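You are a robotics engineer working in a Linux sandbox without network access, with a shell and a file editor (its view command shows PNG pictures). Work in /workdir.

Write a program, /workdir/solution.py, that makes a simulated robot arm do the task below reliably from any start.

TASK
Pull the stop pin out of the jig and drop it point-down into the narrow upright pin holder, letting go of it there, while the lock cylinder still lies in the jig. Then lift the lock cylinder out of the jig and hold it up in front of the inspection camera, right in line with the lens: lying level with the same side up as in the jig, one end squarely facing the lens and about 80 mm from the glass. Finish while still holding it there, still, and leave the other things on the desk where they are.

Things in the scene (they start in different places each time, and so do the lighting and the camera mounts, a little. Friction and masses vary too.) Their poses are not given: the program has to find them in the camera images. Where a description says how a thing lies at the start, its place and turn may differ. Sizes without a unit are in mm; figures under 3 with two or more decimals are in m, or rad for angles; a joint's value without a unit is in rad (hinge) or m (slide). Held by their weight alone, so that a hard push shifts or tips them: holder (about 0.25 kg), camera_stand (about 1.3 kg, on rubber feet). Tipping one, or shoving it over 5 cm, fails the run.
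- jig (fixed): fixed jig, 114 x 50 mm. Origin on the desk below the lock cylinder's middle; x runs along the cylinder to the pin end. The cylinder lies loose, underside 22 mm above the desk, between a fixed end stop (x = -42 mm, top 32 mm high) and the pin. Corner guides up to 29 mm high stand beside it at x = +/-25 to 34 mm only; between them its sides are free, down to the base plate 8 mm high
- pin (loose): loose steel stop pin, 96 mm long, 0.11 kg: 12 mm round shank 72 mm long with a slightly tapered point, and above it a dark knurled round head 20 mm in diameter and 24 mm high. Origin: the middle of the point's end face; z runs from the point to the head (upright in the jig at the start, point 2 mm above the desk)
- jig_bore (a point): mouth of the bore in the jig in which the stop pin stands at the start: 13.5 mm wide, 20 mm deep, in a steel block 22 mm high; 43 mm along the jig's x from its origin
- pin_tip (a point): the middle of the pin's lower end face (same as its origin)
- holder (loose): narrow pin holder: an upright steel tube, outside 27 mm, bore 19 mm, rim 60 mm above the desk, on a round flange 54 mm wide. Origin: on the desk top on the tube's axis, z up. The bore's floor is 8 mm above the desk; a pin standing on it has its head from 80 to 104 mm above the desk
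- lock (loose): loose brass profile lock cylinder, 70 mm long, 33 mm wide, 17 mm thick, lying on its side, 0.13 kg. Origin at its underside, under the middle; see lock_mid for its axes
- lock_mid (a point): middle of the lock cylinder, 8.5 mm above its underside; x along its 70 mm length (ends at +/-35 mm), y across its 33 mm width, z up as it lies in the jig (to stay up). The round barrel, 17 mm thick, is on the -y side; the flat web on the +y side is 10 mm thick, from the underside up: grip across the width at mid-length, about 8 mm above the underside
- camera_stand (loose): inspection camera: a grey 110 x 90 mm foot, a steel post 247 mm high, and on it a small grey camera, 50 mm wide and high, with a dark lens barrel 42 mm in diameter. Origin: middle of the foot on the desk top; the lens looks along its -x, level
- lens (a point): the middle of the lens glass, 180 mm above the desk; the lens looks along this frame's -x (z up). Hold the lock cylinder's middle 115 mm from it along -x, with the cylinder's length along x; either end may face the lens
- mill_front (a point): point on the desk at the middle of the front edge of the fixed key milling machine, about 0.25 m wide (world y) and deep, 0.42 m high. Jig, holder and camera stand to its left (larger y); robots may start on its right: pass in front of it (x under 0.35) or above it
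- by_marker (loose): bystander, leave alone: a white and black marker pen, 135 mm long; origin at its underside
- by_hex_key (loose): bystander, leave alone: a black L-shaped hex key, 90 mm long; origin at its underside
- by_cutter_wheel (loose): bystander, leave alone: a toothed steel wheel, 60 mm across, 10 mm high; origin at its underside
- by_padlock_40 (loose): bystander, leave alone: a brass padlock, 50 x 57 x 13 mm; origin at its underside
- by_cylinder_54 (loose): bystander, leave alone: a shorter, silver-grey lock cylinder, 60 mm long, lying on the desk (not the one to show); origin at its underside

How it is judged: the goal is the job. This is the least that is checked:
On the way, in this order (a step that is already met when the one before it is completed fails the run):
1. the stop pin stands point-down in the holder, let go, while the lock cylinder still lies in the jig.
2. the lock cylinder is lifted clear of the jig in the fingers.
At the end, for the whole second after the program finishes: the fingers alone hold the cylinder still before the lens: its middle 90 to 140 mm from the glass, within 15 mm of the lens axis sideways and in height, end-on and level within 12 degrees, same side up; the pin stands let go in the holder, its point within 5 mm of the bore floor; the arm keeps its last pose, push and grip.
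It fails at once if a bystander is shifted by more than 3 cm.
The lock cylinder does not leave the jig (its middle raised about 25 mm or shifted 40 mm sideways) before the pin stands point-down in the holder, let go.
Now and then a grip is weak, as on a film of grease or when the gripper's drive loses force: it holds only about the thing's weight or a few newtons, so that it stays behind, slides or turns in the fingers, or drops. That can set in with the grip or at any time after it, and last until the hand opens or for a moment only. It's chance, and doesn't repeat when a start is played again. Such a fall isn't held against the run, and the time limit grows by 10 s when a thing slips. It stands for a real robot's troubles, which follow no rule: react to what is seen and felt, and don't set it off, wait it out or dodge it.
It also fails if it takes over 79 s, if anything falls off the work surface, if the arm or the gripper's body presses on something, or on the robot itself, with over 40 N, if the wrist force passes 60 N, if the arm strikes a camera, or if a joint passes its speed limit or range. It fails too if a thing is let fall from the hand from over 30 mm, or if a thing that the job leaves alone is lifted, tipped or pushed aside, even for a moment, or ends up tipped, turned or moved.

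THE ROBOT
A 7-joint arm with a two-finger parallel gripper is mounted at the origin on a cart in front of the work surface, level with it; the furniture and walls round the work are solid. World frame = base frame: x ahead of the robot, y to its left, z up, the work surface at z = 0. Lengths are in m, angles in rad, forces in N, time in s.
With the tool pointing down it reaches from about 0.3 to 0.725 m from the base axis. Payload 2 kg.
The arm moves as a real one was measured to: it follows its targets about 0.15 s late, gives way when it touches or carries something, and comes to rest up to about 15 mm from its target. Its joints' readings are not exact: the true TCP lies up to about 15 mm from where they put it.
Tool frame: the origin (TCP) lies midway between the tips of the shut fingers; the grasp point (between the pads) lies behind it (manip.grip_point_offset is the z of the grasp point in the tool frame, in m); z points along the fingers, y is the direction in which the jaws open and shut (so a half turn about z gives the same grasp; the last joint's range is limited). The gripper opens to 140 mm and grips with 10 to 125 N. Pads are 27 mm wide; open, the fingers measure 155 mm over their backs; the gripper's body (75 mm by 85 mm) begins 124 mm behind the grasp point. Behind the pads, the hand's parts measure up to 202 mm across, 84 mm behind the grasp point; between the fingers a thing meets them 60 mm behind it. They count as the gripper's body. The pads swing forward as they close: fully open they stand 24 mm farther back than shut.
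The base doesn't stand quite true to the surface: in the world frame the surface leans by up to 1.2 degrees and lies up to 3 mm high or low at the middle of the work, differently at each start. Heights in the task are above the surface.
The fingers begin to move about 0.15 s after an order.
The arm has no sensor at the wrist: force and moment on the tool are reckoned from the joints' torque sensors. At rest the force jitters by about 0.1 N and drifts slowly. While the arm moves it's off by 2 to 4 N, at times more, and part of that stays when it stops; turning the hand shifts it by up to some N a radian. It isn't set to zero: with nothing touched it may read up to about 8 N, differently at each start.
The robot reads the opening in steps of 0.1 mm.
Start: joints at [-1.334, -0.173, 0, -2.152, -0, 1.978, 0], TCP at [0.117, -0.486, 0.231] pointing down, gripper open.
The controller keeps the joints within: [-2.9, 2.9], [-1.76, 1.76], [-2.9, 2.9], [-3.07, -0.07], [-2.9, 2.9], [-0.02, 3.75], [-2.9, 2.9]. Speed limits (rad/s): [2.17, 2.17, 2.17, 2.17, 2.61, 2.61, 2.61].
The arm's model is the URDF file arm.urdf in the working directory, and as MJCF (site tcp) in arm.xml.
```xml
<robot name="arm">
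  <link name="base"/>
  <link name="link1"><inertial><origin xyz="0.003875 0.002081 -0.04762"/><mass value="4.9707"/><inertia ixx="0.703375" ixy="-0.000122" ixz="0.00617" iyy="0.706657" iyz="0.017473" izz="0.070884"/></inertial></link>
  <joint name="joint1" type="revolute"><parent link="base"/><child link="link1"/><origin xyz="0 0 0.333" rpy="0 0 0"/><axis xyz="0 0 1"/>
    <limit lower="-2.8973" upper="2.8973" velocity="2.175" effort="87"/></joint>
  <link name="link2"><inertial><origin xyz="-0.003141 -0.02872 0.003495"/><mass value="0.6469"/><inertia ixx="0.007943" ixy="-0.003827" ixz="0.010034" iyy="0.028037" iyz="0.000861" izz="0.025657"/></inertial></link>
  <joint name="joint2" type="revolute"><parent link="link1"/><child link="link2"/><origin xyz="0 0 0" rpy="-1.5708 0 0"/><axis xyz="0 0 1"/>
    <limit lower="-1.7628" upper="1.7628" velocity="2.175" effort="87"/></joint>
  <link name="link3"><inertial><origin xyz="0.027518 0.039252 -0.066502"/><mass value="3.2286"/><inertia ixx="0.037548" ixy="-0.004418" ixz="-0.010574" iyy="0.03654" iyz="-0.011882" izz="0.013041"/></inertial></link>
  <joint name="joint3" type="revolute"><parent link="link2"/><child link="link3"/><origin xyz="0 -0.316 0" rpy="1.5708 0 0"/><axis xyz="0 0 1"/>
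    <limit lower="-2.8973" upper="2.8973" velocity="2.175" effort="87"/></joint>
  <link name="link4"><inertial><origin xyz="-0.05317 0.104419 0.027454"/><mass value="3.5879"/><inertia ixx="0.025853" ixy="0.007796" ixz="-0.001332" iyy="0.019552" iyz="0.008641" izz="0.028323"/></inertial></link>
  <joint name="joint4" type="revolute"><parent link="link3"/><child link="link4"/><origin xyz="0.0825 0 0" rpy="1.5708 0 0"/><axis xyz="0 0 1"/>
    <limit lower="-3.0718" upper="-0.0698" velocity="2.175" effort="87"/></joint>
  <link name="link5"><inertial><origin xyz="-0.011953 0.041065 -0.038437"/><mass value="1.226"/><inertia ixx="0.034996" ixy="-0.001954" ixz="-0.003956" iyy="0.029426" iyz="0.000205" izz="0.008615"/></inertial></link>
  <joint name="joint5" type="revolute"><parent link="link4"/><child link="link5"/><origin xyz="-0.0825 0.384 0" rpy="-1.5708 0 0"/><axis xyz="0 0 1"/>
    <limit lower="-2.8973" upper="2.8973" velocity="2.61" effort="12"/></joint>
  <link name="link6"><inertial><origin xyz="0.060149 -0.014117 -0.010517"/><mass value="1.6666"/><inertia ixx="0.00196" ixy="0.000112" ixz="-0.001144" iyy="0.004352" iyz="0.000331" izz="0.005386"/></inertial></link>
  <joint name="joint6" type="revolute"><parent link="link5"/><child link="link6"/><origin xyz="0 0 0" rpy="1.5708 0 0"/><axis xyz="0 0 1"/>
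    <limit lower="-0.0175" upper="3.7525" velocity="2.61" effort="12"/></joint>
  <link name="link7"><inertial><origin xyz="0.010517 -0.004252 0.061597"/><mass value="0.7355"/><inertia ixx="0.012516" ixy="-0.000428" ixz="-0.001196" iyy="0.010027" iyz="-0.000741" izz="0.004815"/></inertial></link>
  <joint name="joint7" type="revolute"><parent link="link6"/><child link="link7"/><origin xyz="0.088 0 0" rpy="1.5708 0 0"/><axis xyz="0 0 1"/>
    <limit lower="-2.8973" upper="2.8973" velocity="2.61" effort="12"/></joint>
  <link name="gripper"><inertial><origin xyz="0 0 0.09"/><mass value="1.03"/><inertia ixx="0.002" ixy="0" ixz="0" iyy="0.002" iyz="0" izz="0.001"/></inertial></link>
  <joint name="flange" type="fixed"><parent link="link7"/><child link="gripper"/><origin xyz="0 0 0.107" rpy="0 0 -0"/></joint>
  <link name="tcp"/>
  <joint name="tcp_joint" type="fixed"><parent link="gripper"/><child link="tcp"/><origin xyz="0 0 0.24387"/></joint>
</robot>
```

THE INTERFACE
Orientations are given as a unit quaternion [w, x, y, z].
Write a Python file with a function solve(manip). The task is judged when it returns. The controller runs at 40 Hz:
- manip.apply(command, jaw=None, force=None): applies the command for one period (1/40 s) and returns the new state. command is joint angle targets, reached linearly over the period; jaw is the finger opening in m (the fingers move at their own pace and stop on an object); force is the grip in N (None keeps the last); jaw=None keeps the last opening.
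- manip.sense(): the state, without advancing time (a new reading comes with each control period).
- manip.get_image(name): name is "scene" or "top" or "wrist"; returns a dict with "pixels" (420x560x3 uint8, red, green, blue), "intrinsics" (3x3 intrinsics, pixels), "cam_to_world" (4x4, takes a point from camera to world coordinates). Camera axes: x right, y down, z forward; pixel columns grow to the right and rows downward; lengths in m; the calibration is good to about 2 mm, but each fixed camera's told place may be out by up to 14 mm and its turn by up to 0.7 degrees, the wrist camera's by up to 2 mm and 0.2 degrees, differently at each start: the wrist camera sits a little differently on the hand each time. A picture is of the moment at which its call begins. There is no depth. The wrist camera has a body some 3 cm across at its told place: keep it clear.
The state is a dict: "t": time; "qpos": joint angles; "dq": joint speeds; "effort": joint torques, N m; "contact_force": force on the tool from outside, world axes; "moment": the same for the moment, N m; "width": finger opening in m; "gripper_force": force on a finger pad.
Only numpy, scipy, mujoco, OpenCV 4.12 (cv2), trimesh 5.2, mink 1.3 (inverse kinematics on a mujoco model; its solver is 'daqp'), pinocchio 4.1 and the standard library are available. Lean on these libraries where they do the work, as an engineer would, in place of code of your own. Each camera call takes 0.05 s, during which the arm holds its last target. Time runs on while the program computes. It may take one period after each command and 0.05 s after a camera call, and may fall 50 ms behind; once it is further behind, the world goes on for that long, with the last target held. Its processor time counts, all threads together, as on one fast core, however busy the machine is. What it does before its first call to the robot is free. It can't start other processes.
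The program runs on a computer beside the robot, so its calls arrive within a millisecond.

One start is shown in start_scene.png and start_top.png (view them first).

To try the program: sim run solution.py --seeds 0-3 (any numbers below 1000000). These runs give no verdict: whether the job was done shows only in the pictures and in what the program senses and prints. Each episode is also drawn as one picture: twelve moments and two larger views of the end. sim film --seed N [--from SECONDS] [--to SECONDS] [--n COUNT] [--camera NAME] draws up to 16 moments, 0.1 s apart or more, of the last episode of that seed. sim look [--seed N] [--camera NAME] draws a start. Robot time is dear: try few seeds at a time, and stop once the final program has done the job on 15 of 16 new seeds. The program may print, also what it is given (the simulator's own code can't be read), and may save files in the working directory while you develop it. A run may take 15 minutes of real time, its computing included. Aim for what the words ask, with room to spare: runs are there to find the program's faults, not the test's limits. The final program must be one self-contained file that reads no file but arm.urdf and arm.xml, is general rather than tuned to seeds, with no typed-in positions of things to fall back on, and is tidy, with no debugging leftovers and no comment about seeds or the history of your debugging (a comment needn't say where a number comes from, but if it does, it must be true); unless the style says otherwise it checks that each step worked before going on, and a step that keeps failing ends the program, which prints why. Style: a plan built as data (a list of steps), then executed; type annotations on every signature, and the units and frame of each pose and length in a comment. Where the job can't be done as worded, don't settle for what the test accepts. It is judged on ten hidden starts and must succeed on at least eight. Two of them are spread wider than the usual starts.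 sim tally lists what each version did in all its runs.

View /workdir/start_scene.png

View /workdir/start_top.png

```bash
cd /workdir; ls -la; cat arm.xml; sim --help; sim run --help; sim look --help; sim film --help; nproc
```

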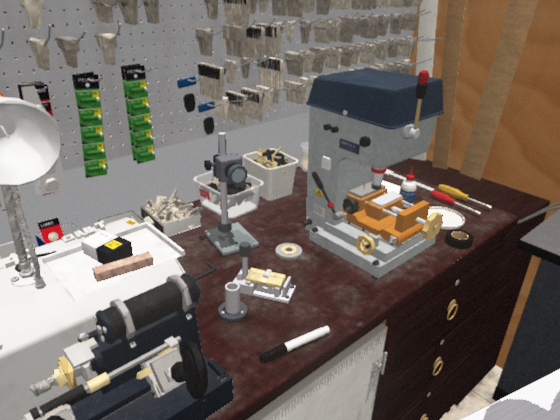

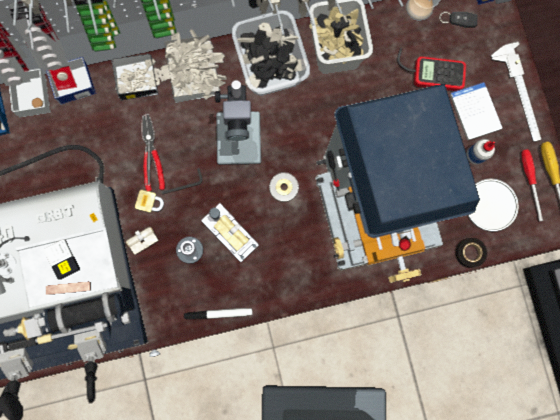

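```text
total 824
drwxr-xr-x  3 agent agent   4096 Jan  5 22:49 .
drwxr-xr-x 23 root  root    4096 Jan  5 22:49 ..
-rw-r--r--  1 agent agent   3564 Jan  1  1970 arm.urdf
-rw-r--r--  1 agent agent   2537 Jan  1  1970 arm.xml
drwxr-xr-x  2 agent agent   4096 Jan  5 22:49 pics
-rw-r--r--  1 agent agent 403378 Jan  1  1970 start_scene.png
-rw-r--r--  1 agent agent 414522 Jan  1  1970 start_top.png
<mujoco model="arm">
  <compiler angle="radian" eulerseq="XYZ"/>
  <worldbody>
    <body name="link1" pos="0 0 0.333" euler="0 0 0">
      <joint name="joint1" axis="0 0 1" range="-2.8973 2.8973" armature="0.135"/>
      <inertial pos="0.003875 0.002081 -0.04762" mass="4.9707" fullinertia="0.703375 0.706657 0.070884 -0.000122 0.00617 0.017473"/>
      <body name="link2" pos="0 0 0" euler="-1.5708 0 0">
        <joint name="joint2" axis="0 0 1" range="-1.7628 1.7628" armature="0.271"/>
        <inertial pos="-0.003141 -0.02872 0.003495" mass="0.6469" fullinertia="0.007943 0.028037 0.025657 -0.003827 0.010034 0.000861"/>
        <body name="link3" pos="0 -0.316 0" euler="1.5708 0 0">
          <joint name="joint3" axis="0 0 1" range="-2.8973 2.8973" armature="0.0984"/>
          <inertial pos="0.027518 0.039252 -0.066502" mass="3.2286" fullinertia="0.037548 0.03654 0.013041 -0.004418 -0.010574 -0.011882"/>
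          <body name="link4" pos="0.0825 0 0" euler="1.5708 0 0">
            <joint name="joint4" axis="0 0 1" range="-3.0718 -0.0698" armature="0.0771"/>
            <inertial pos="-0.05317 0.104419 0.027454" mass="3.5879" fullinertia="0.025853 0.019552 0.028323 0.007796 -0.001332 0.008641"/>
            <body name="link5" pos="-0.0825 0.384 0" euler="-1.5708 0 0">
              <joint name="joint5" axis="0 0 1" range="-2.8973 2.8973" armature="0.0378"/>
              <inertial pos="-0.011953 0.041065 -0.038437" mass="1.226" fullinertia="0.034996 0.029426 0.008615 -0.001954 -0.003956 0.000205"/>
              <body name="link6" pos="0 0 0" euler="1.5708 0 0">
                <joint name="joint6" axis="0 0 1" range="-0.0175 3.7525" armature="0.0402"/>
                <inertial pos="0.060149 -0.014117 -0.010517" mass="1.6666" fullinertia="0.00196 0.004352 0.005386 0.000112 -0.001144 0.000331"/>
                <body name="link7" pos="0.088 0 0" euler="1.5708 0 0">
                  <joint name="joint7" axis="0 0 1" range="-2.8973 2.8973" armature="0.0228"/>
                  <inertial pos="0.010517 -0.004252 0.061597" mass="0.7355" fullinertia="0.012516 0.010027 0.004815 -0.000428 -0.001196 -0.000741"/>
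                  <body name="gripper" pos="0 0 0.107" euler="0 0 -0">
                    <inertial pos="0 0 0.090" mass="1.03" diaginertia="0.002 0.002 0.001"/>
                    <site name="tcp" pos="0 0 0.24387"/>
                  </body>
                </body>
              </body>
            </body>
          </body>
        </body>
      </body>
    </body>
  </worldbody>
</mujoco>usage: sim [-h] {run,look,film,tally} ...

positional arguments:
  {run,look,film,tally}

options:
  -h, --help            show this help message and exit
usage: sim run [-h] [--seeds SEEDS] [--film] program

positional arguments:
  program

options:
  -h, --help     show this help message and exit
  --seeds SEEDS
  --film
usage: sim look [-h] [--seed SEED] [--camera CAMERA]

options:
  -h, --help       show this help message and exit
  --seed SEED
  --camera CAMERA
usage: sim film [-h] [--seed SEED] [--from START] [--to STOP] [--n N]
                [--camera CAMERA]

options:
  -h, --help       show this help message and exit
  --seed SEED
  --from START
  --to STOP
  --n N
  --camera CAMERA
4
```

```bash
cd /workdir; mkdir -p dev data; cat > dev/probe.py <<'E'
import numpy as np, pickle, time, os
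def solve(manip):
    np.set_printoptions(precision=4, suppress=True)
    print([a for a in dir(manip) if not a.startswith('_')], manip.grip_point_offset)
    s=manip.sense(); print(s)
    d={n:manip.get_image(n) for n in ("scene","top","wrist")}
    for n in d: print(n,d[n]['intrinsics'],d[n]['cam_to_world'], list(d[n]))
    d['s']=s
    pickle.dump(d,open('data/probe_%d.pkl'%int(time.time()*1000),'wb'))
E
time sim run dev/probe.py --seeds 0; ls data pics; time sim look --seed 1 --camera top; sim look --seed 1 --camera wrist; sim look --seed 1; sim tally
```

```text
seed 0: ran (1.45 s)
  peaks (forces smoothed over 0.04 s; joint_speed as a share of its limit): {'wrist_N': 0.07, 'joint_speed': 0.0}
  printed:
    ['Unreachable', 'apply', 'get_image', 'grip_point_offset', 'sense'] -0.0188
    {'t': 0.0, 'qpos': array([-1.334 , -0.1706,  0.    , -2.1515, -0.    ,  1.9785,  0.    ]), 'dq': array([-0.0031, -0.0012, -0.0028, -0.0001,  0.0014,  0.0061,  0.0005]), 'effort': array([ -1.4307, -27.5906,  -1.6028,  26.1488,   0.2741,   3.2844,
             0.0374]), 'contact_force': array([ 2.1659,  1.8006, -2.8653]), 'moment': array([ 0.2973, -0.2225,  0.0836]), 'gripper_force': 0.0, 'width': 0.14003900000000002}
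    scene [[471.1429   0.     277.8281]
     [  0.     471.1429 214.9697]
     [  0.       0.       1.    ]] [[-0.5226 -0.4073  0.749  -0.1203]
     [-0.8518  0.2873 -0.4381  0.574 ]
     [-0.0368 -0.8669 -0.4971  0.5667]
     [ 0.      0.      0.      1.    ]] ['pixels', 'intrinsics', 'cam_to_world']
    top [[707.2273   0.     270.9742]
     [  0.     707.2273 201.2965]
     [  0.       0.       1.    ]] [[-0.0031 -0.9894  0.1453  0.3915]
     [-0.9999  0.0044  0.0091  0.2106]
     [-0.0096 -0.1452 -0.9894  1.4328]
     [ 0.      0.      0.      1.    ]] ['pixels', 'intrinsics', 'cam_to_world']
    wrist [[341.0063   0.     276.5753]
     [  0.     341.0063 204.5531]
     [  0.       0.       1.    ]] [[ 0.9724  0.2273  0.0522  0.0796]
     [ 0.2332 -0.9478 -0.2173 -0.4187]
     [ 0.0001  0.2234 -0.9747  0.4556]
     [ 0.      0.      0.      1.    ]] ['pixels', 'intrinsics', 'cam_to_world']
1 run
data:
probe_1799215024077.pkl

pics:
picture: /workdir/pics/look_1.png
picture: /workdir/pics/look_2.png
picture: /workdir/pics/look_3.png
version 1, dev/probe.py: 1 runs, on seeds 0; peak wrist force 0 N, highest fall 0 mm, largest shift of a thing to be left alone 0 mm
The program as it stands hasn't run.

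real	0m14.769s
user	0m0.045s
sys	0m0.009s

real	0m7.125s
user	0m0.045s
sys	0m0.008s
```

```bash
cd /workdir; rm data/*; sim run dev/probe.py --seeds 0-11 >/tmp/o; ls data; python -c "
import pickle,glob,cv2,numpy as np
fs=sorted(glob.glob('data/probe*'))
D=[pickle.load(open(f,'rb')) for f in fs]
np.set_printoptions(precision=3,suppress=True)
for n in ('top','scene'):
  ims=[d[n]['pixels'][:,:,::-1] for d in D]
  cv2.imwrite('pics/all_%s.png'%n,np.vstack([np.hstack(ims[i:i+3]) for i in range(0,12,3)]))
for d in D: print(d['top']['cam_to_world'][:3,3],d['top']['intrinsics'][0],d['scene']['cam_to_world'][:3,3],d['wrist']['cam_to_world'][:3,3],d['wrist']['cam_to_world'][:3,2],d['wrist']['intrinsics'][0])
"; grep -A1 "top \[" /tmp/o | grep top
```

View /workdir/pics/all_top.png

View /workdir/pics/all_scene.png

View /workdir/pics/look_2.png

```text
probe_1799215060076.pkl
probe_1799215062946.pkl
probe_1799215065071.pkl
probe_1799215065626.pkl
probe_1799215073230.pkl
probe_1799215076975.pkl
probe_1799215077545.pkl
probe_1799215078560.pkl
probe_1799215085618.pkl
probe_1799215089446.pkl
probe_1799215090537.pkl
probe_1799215091118.pkl
[0.392 0.211 1.433] [707.227   0.    270.974] [-0.12   0.574  0.567] [ 0.08  -0.419  0.456] [ 0.052 -0.217 -0.975] [341.006   0.    276.575]
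[0.404 0.22  1.422] [707.227   0.    270.974] [-0.092  0.602  0.565] [ 0.08  -0.419  0.456] [ 0.052 -0.217 -0.975] [341.006   0.    276.575]
[0.36  0.199 1.444] [707.227   0.    270.974] [-0.127  0.597  0.551] [ 0.08  -0.419  0.456] [ 0.052 -0.217 -0.975] [341.006   0.    276.575]
[0.369 0.187 1.455] [707.227   0.    270.974] [-0.13   0.579  0.562] [ 0.08  -0.419  0.456] [ 0.052 -0.217 -0.975] [341.006   0.    276.575]
[0.401 0.221 1.417] [707.227   0.    270.974] [-0.103  0.61   0.593] [ 0.08  -0.419  0.456] [ 0.052 -0.217 -0.975] [341.006   0.    276.575]
[0.362 0.19  1.444] [707.227   0.    270.974] [-0.11   0.603  0.564] [ 0.08  -0.419  0.456] [ 0.052 -0.217 -0.975] [341.006   0.    276.575]
[0.387 0.193 1.456] [707.227   0.    270.974] [-0.092  0.613  0.597] [ 0.08  -0.419  0.456] [ 0.052 -0.217 -0.975] [341.006   0.    276.575]
[0.367 0.201 1.418] [707.227   0.    270.974] [-0.142  0.585  0.553] [ 0.08  -0.419  0.456] [ 0.052 -0.217 -0.975] [341.006   0.    276.575]
[0.37  0.22  1.445] [707.227   0.    270.974] [-0.127  0.605  0.578] [ 0.08  -0.419  0.456] [ 0.052 -0.217 -0.975] [341.006   0.    276.575]
[0.384 0.225 1.449] [707.227   0.    270.974] [-0.121  0.621  0.562] [ 0.08  -0.419  0.456] [ 0.052 -0.217 -0.975] [341.006   0.    276.575]
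[0.395 0.195 1.455] [707.227   0.    270.974] [-0.126  0.604  0.57 ] [ 0.08  -0.419  0.456] [ 0.052 -0.217 -0.975] [341.006   0.    276.575]
[0.347 0.222 1.416] [707.227   0.    270.974] [-0.139  0.61   0.564] [ 0.08  -0.419  0.456] [ 0.052 -0.217 -0.975] [341.006   0.    276.575]
    top [[707.2273   0.     270.9742]
    top [[707.2273   0.     270.9742]
    top [[707.2273   0.     270.9742]
    top [[707.2273   0.     270.9742]
    top [[707.2273   0.     270.9742]
    top [[707.2273   0.     270.9742]
    top [[707.2273   0.     270.9742]
    top [[707.2273   0.     270.9742]
    top [[707.2273   0.     270.9742]
    top [[707.2273   0.     270.9742]
    top [[707.2273   0.     270.9742]
    top [[707.2273   0.     270.9742]
```

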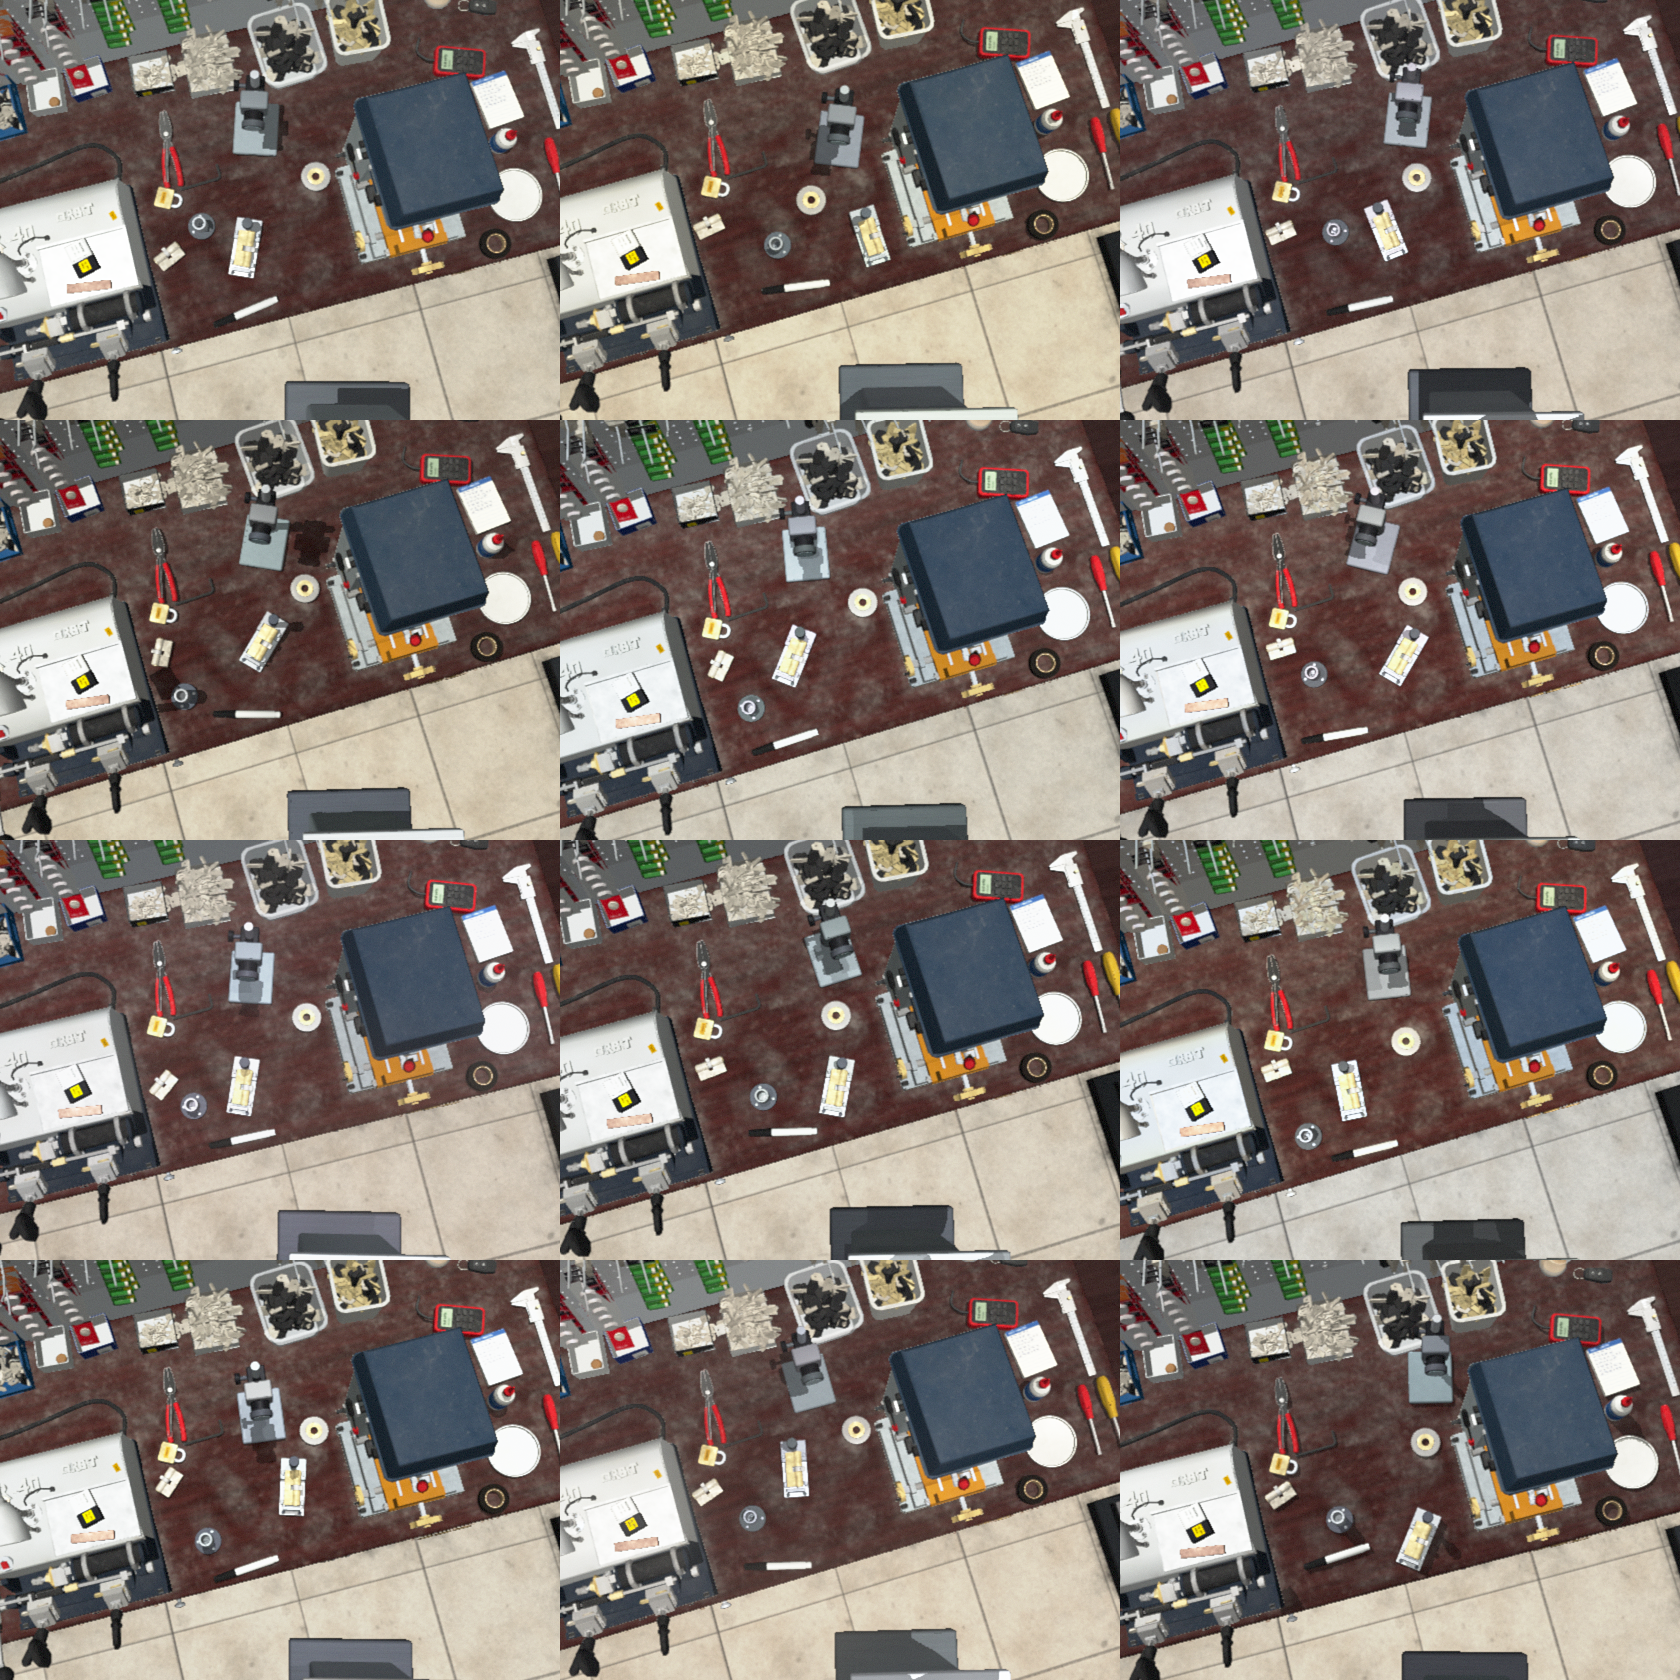

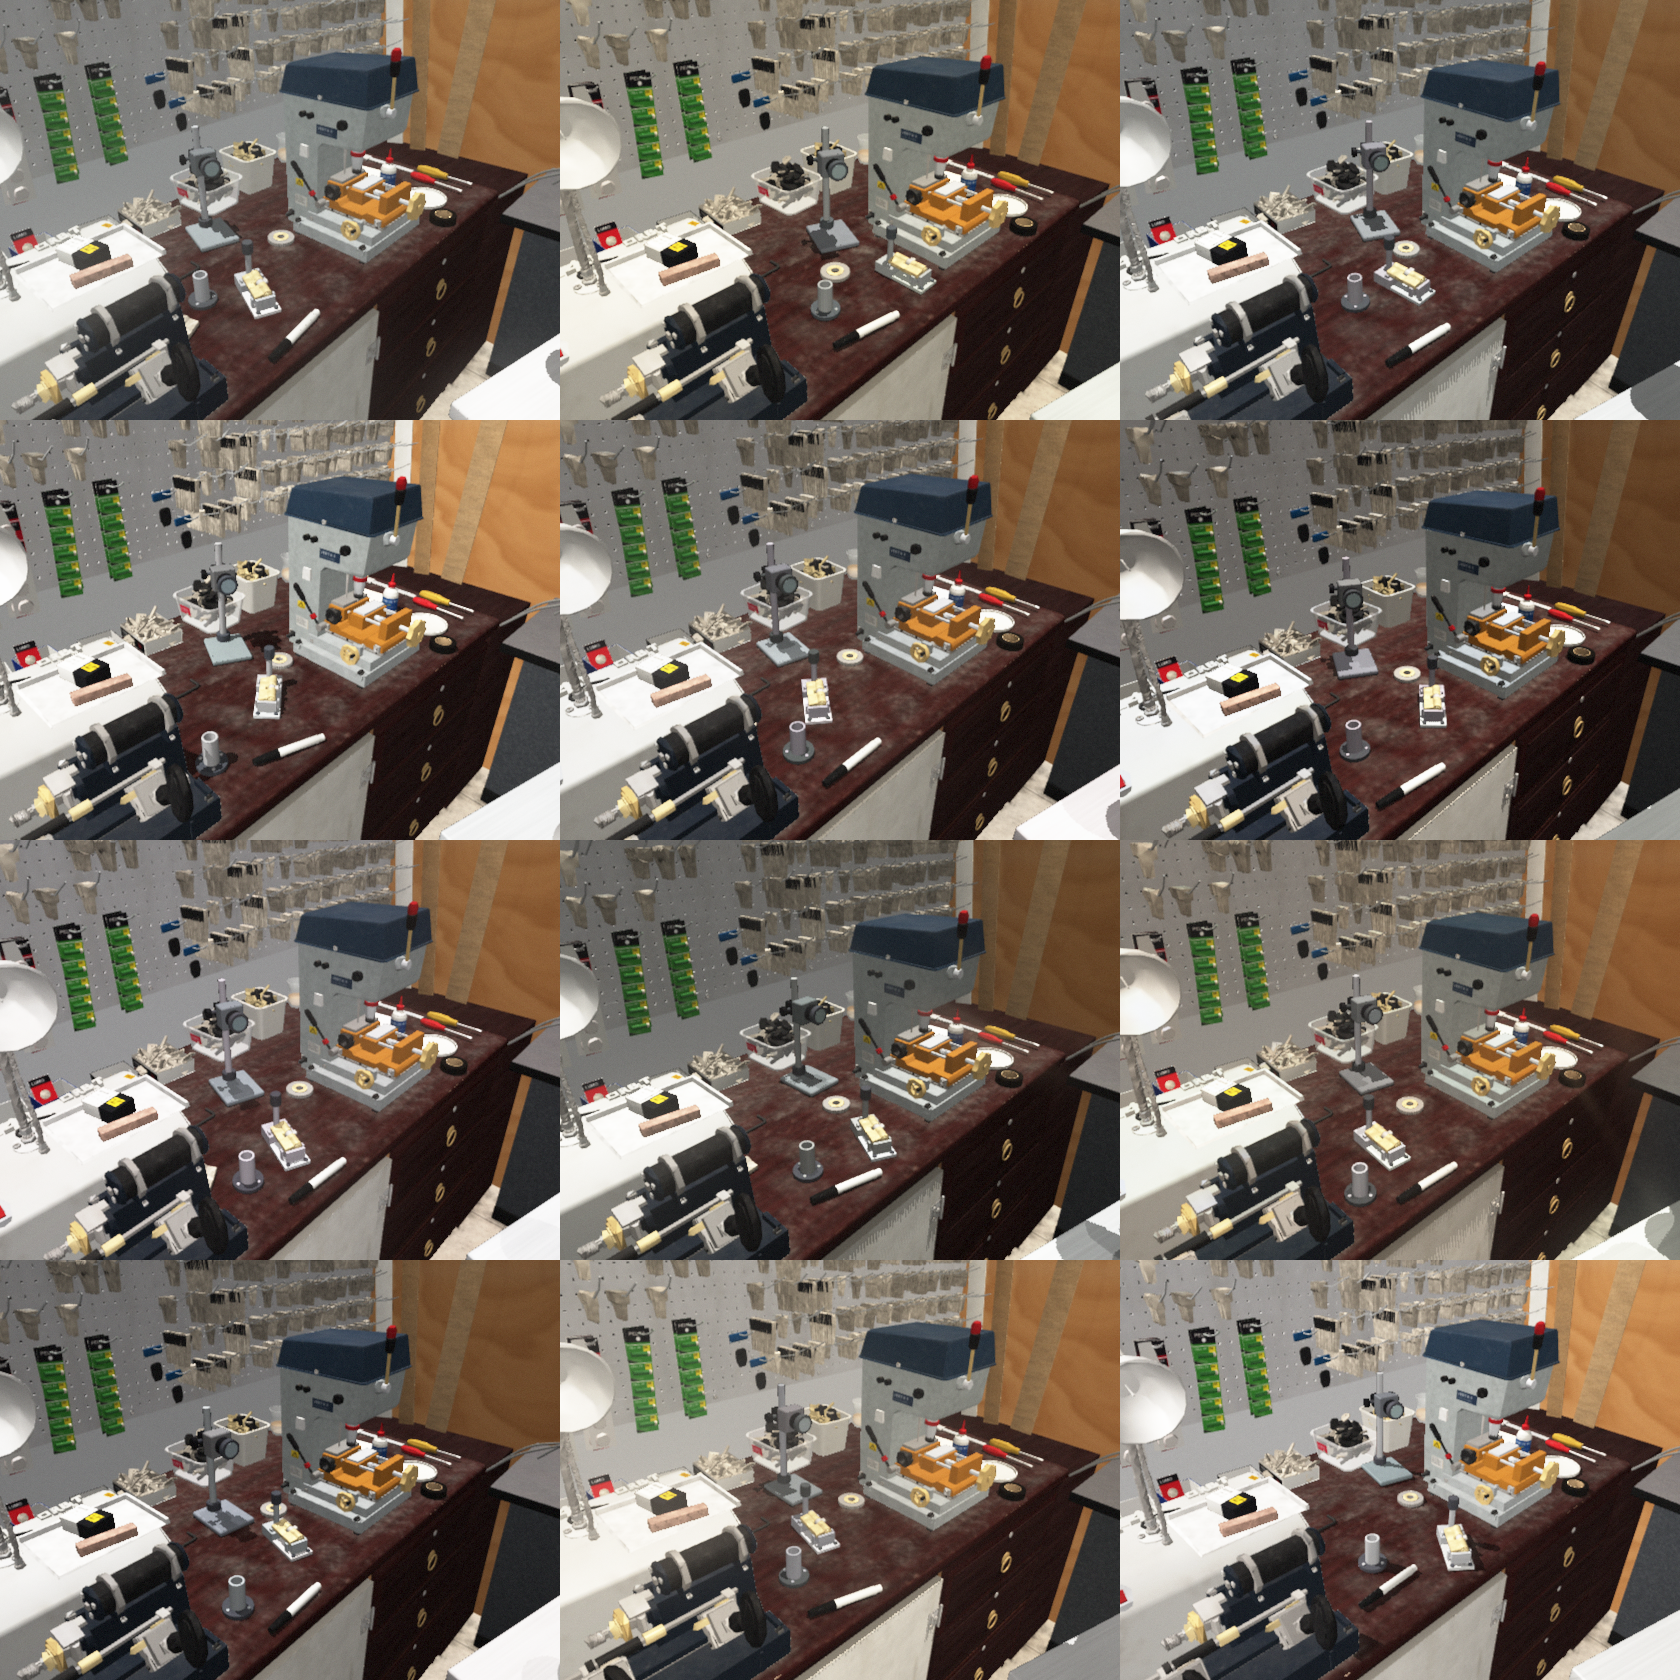

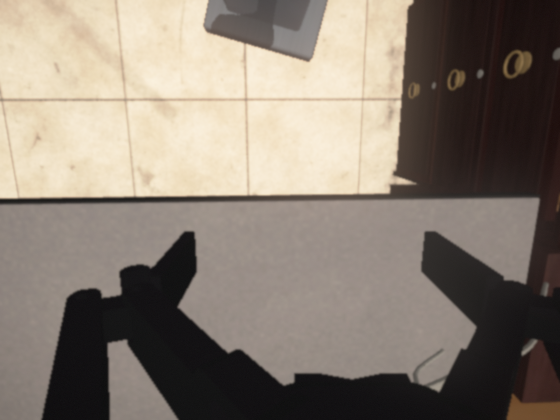

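```bash
cd /workdir; cat > dev/geo.py <<'E'
import pickle,glob,cv2,numpy as np,mujoco
np.set_printoptions(precision=4,suppress=True)
D=[pickle.load(open(f,'rb')) for f in sorted(glob.glob('data/probe*'))]
m=mujoco.MjModel.from_xml_path('arm.xml');d=mujoco.MjData(m)
def fk(q):
    d.qpos[:]=q;mujoco.mj_kinematics(m,d);T=np.eye(4);T[:3,:3]=d.site_xmat[0].reshape(3,3);T[:3,3]=d.site_xpos[0];return T
for x in D[:3]:
    T=fk(x['s']['qpos']);print(x['s']['qpos']);print(np.linalg.inv(T)@x['wrist']['cam_to_world'])
print(T)
def ortho(im,z,res=0.001):
    X,Y=np.meshgrid(np.arange(1.0,0.1,-res),np.arange(0.7,-0.3,-res),indexing='ij')
    P=np.stack([X,Y,X*0+z],-1);C=im['cam_to_world'];p=(P-C[:3,3])@C[:3,:3]@im['intrinsics'].T
    o=cv2.remap(im['pixels'][:,:,::-1],(p[...,0]/p[...,2]).astype('f4'),(p[...,1]/p[...,2]).astype('f4'),cv2.INTER_CUBIC)
    for k in range(0,1000,100):
        cv2.line(o,(k,0),(k,900),(0,255,0));cv2.line(o,(0,k),(1000,k),(0,255,0))
        cv2.putText(o,'%.1f'%(0.7-k/1000),(k,12),0,.4,(0,255,255));cv2.putText(o,'%.1f'%(1-k/1000),(0,k),0,.4,(0,255,255))
    return o
cv2.imwrite('pics/a.png',ortho(D[1]['top'],0))
E
python dev/geo.py
```

View /workdir/pics/a.png

```text
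[-1.334  -0.1706  0.     -2.1515 -0.      1.9785  0.    ]
[[ 0.0014  0.9742  0.2258 -0.0748]
 [-1.      0.0013  0.0002  0.0209]
 [-0.0001 -0.2258  0.9742 -0.2256]
 [ 0.      0.      0.      1.    ]]
[-1.334  -0.1705 -0.     -2.1515  0.      1.9785 -0.    ]
[[ 0.0014  0.9742  0.2258 -0.0748]
 [-1.      0.0014  0.0003  0.0209]
 [-0.0001 -0.2258  0.9742 -0.2256]
 [ 0.      0.      0.      1.    ]]
[-1.334  -0.1706 -0.     -2.1515  0.      1.9785  0.    ]
[[ 0.0014  0.9742  0.2258 -0.0748]
 [-1.      0.0013  0.0003  0.0209]
 [-0.     -0.2258  0.9742 -0.2256]
 [ 0.      0.      0.      1.    ]]
[[ 0.2346 -0.9721 -0.0005  0.1173]
 [-0.9721 -0.2346  0.0024 -0.4859]
 [-0.0024 -0.     -1.      0.2299]
 [ 0.      0.      0.      1.    ]]
```

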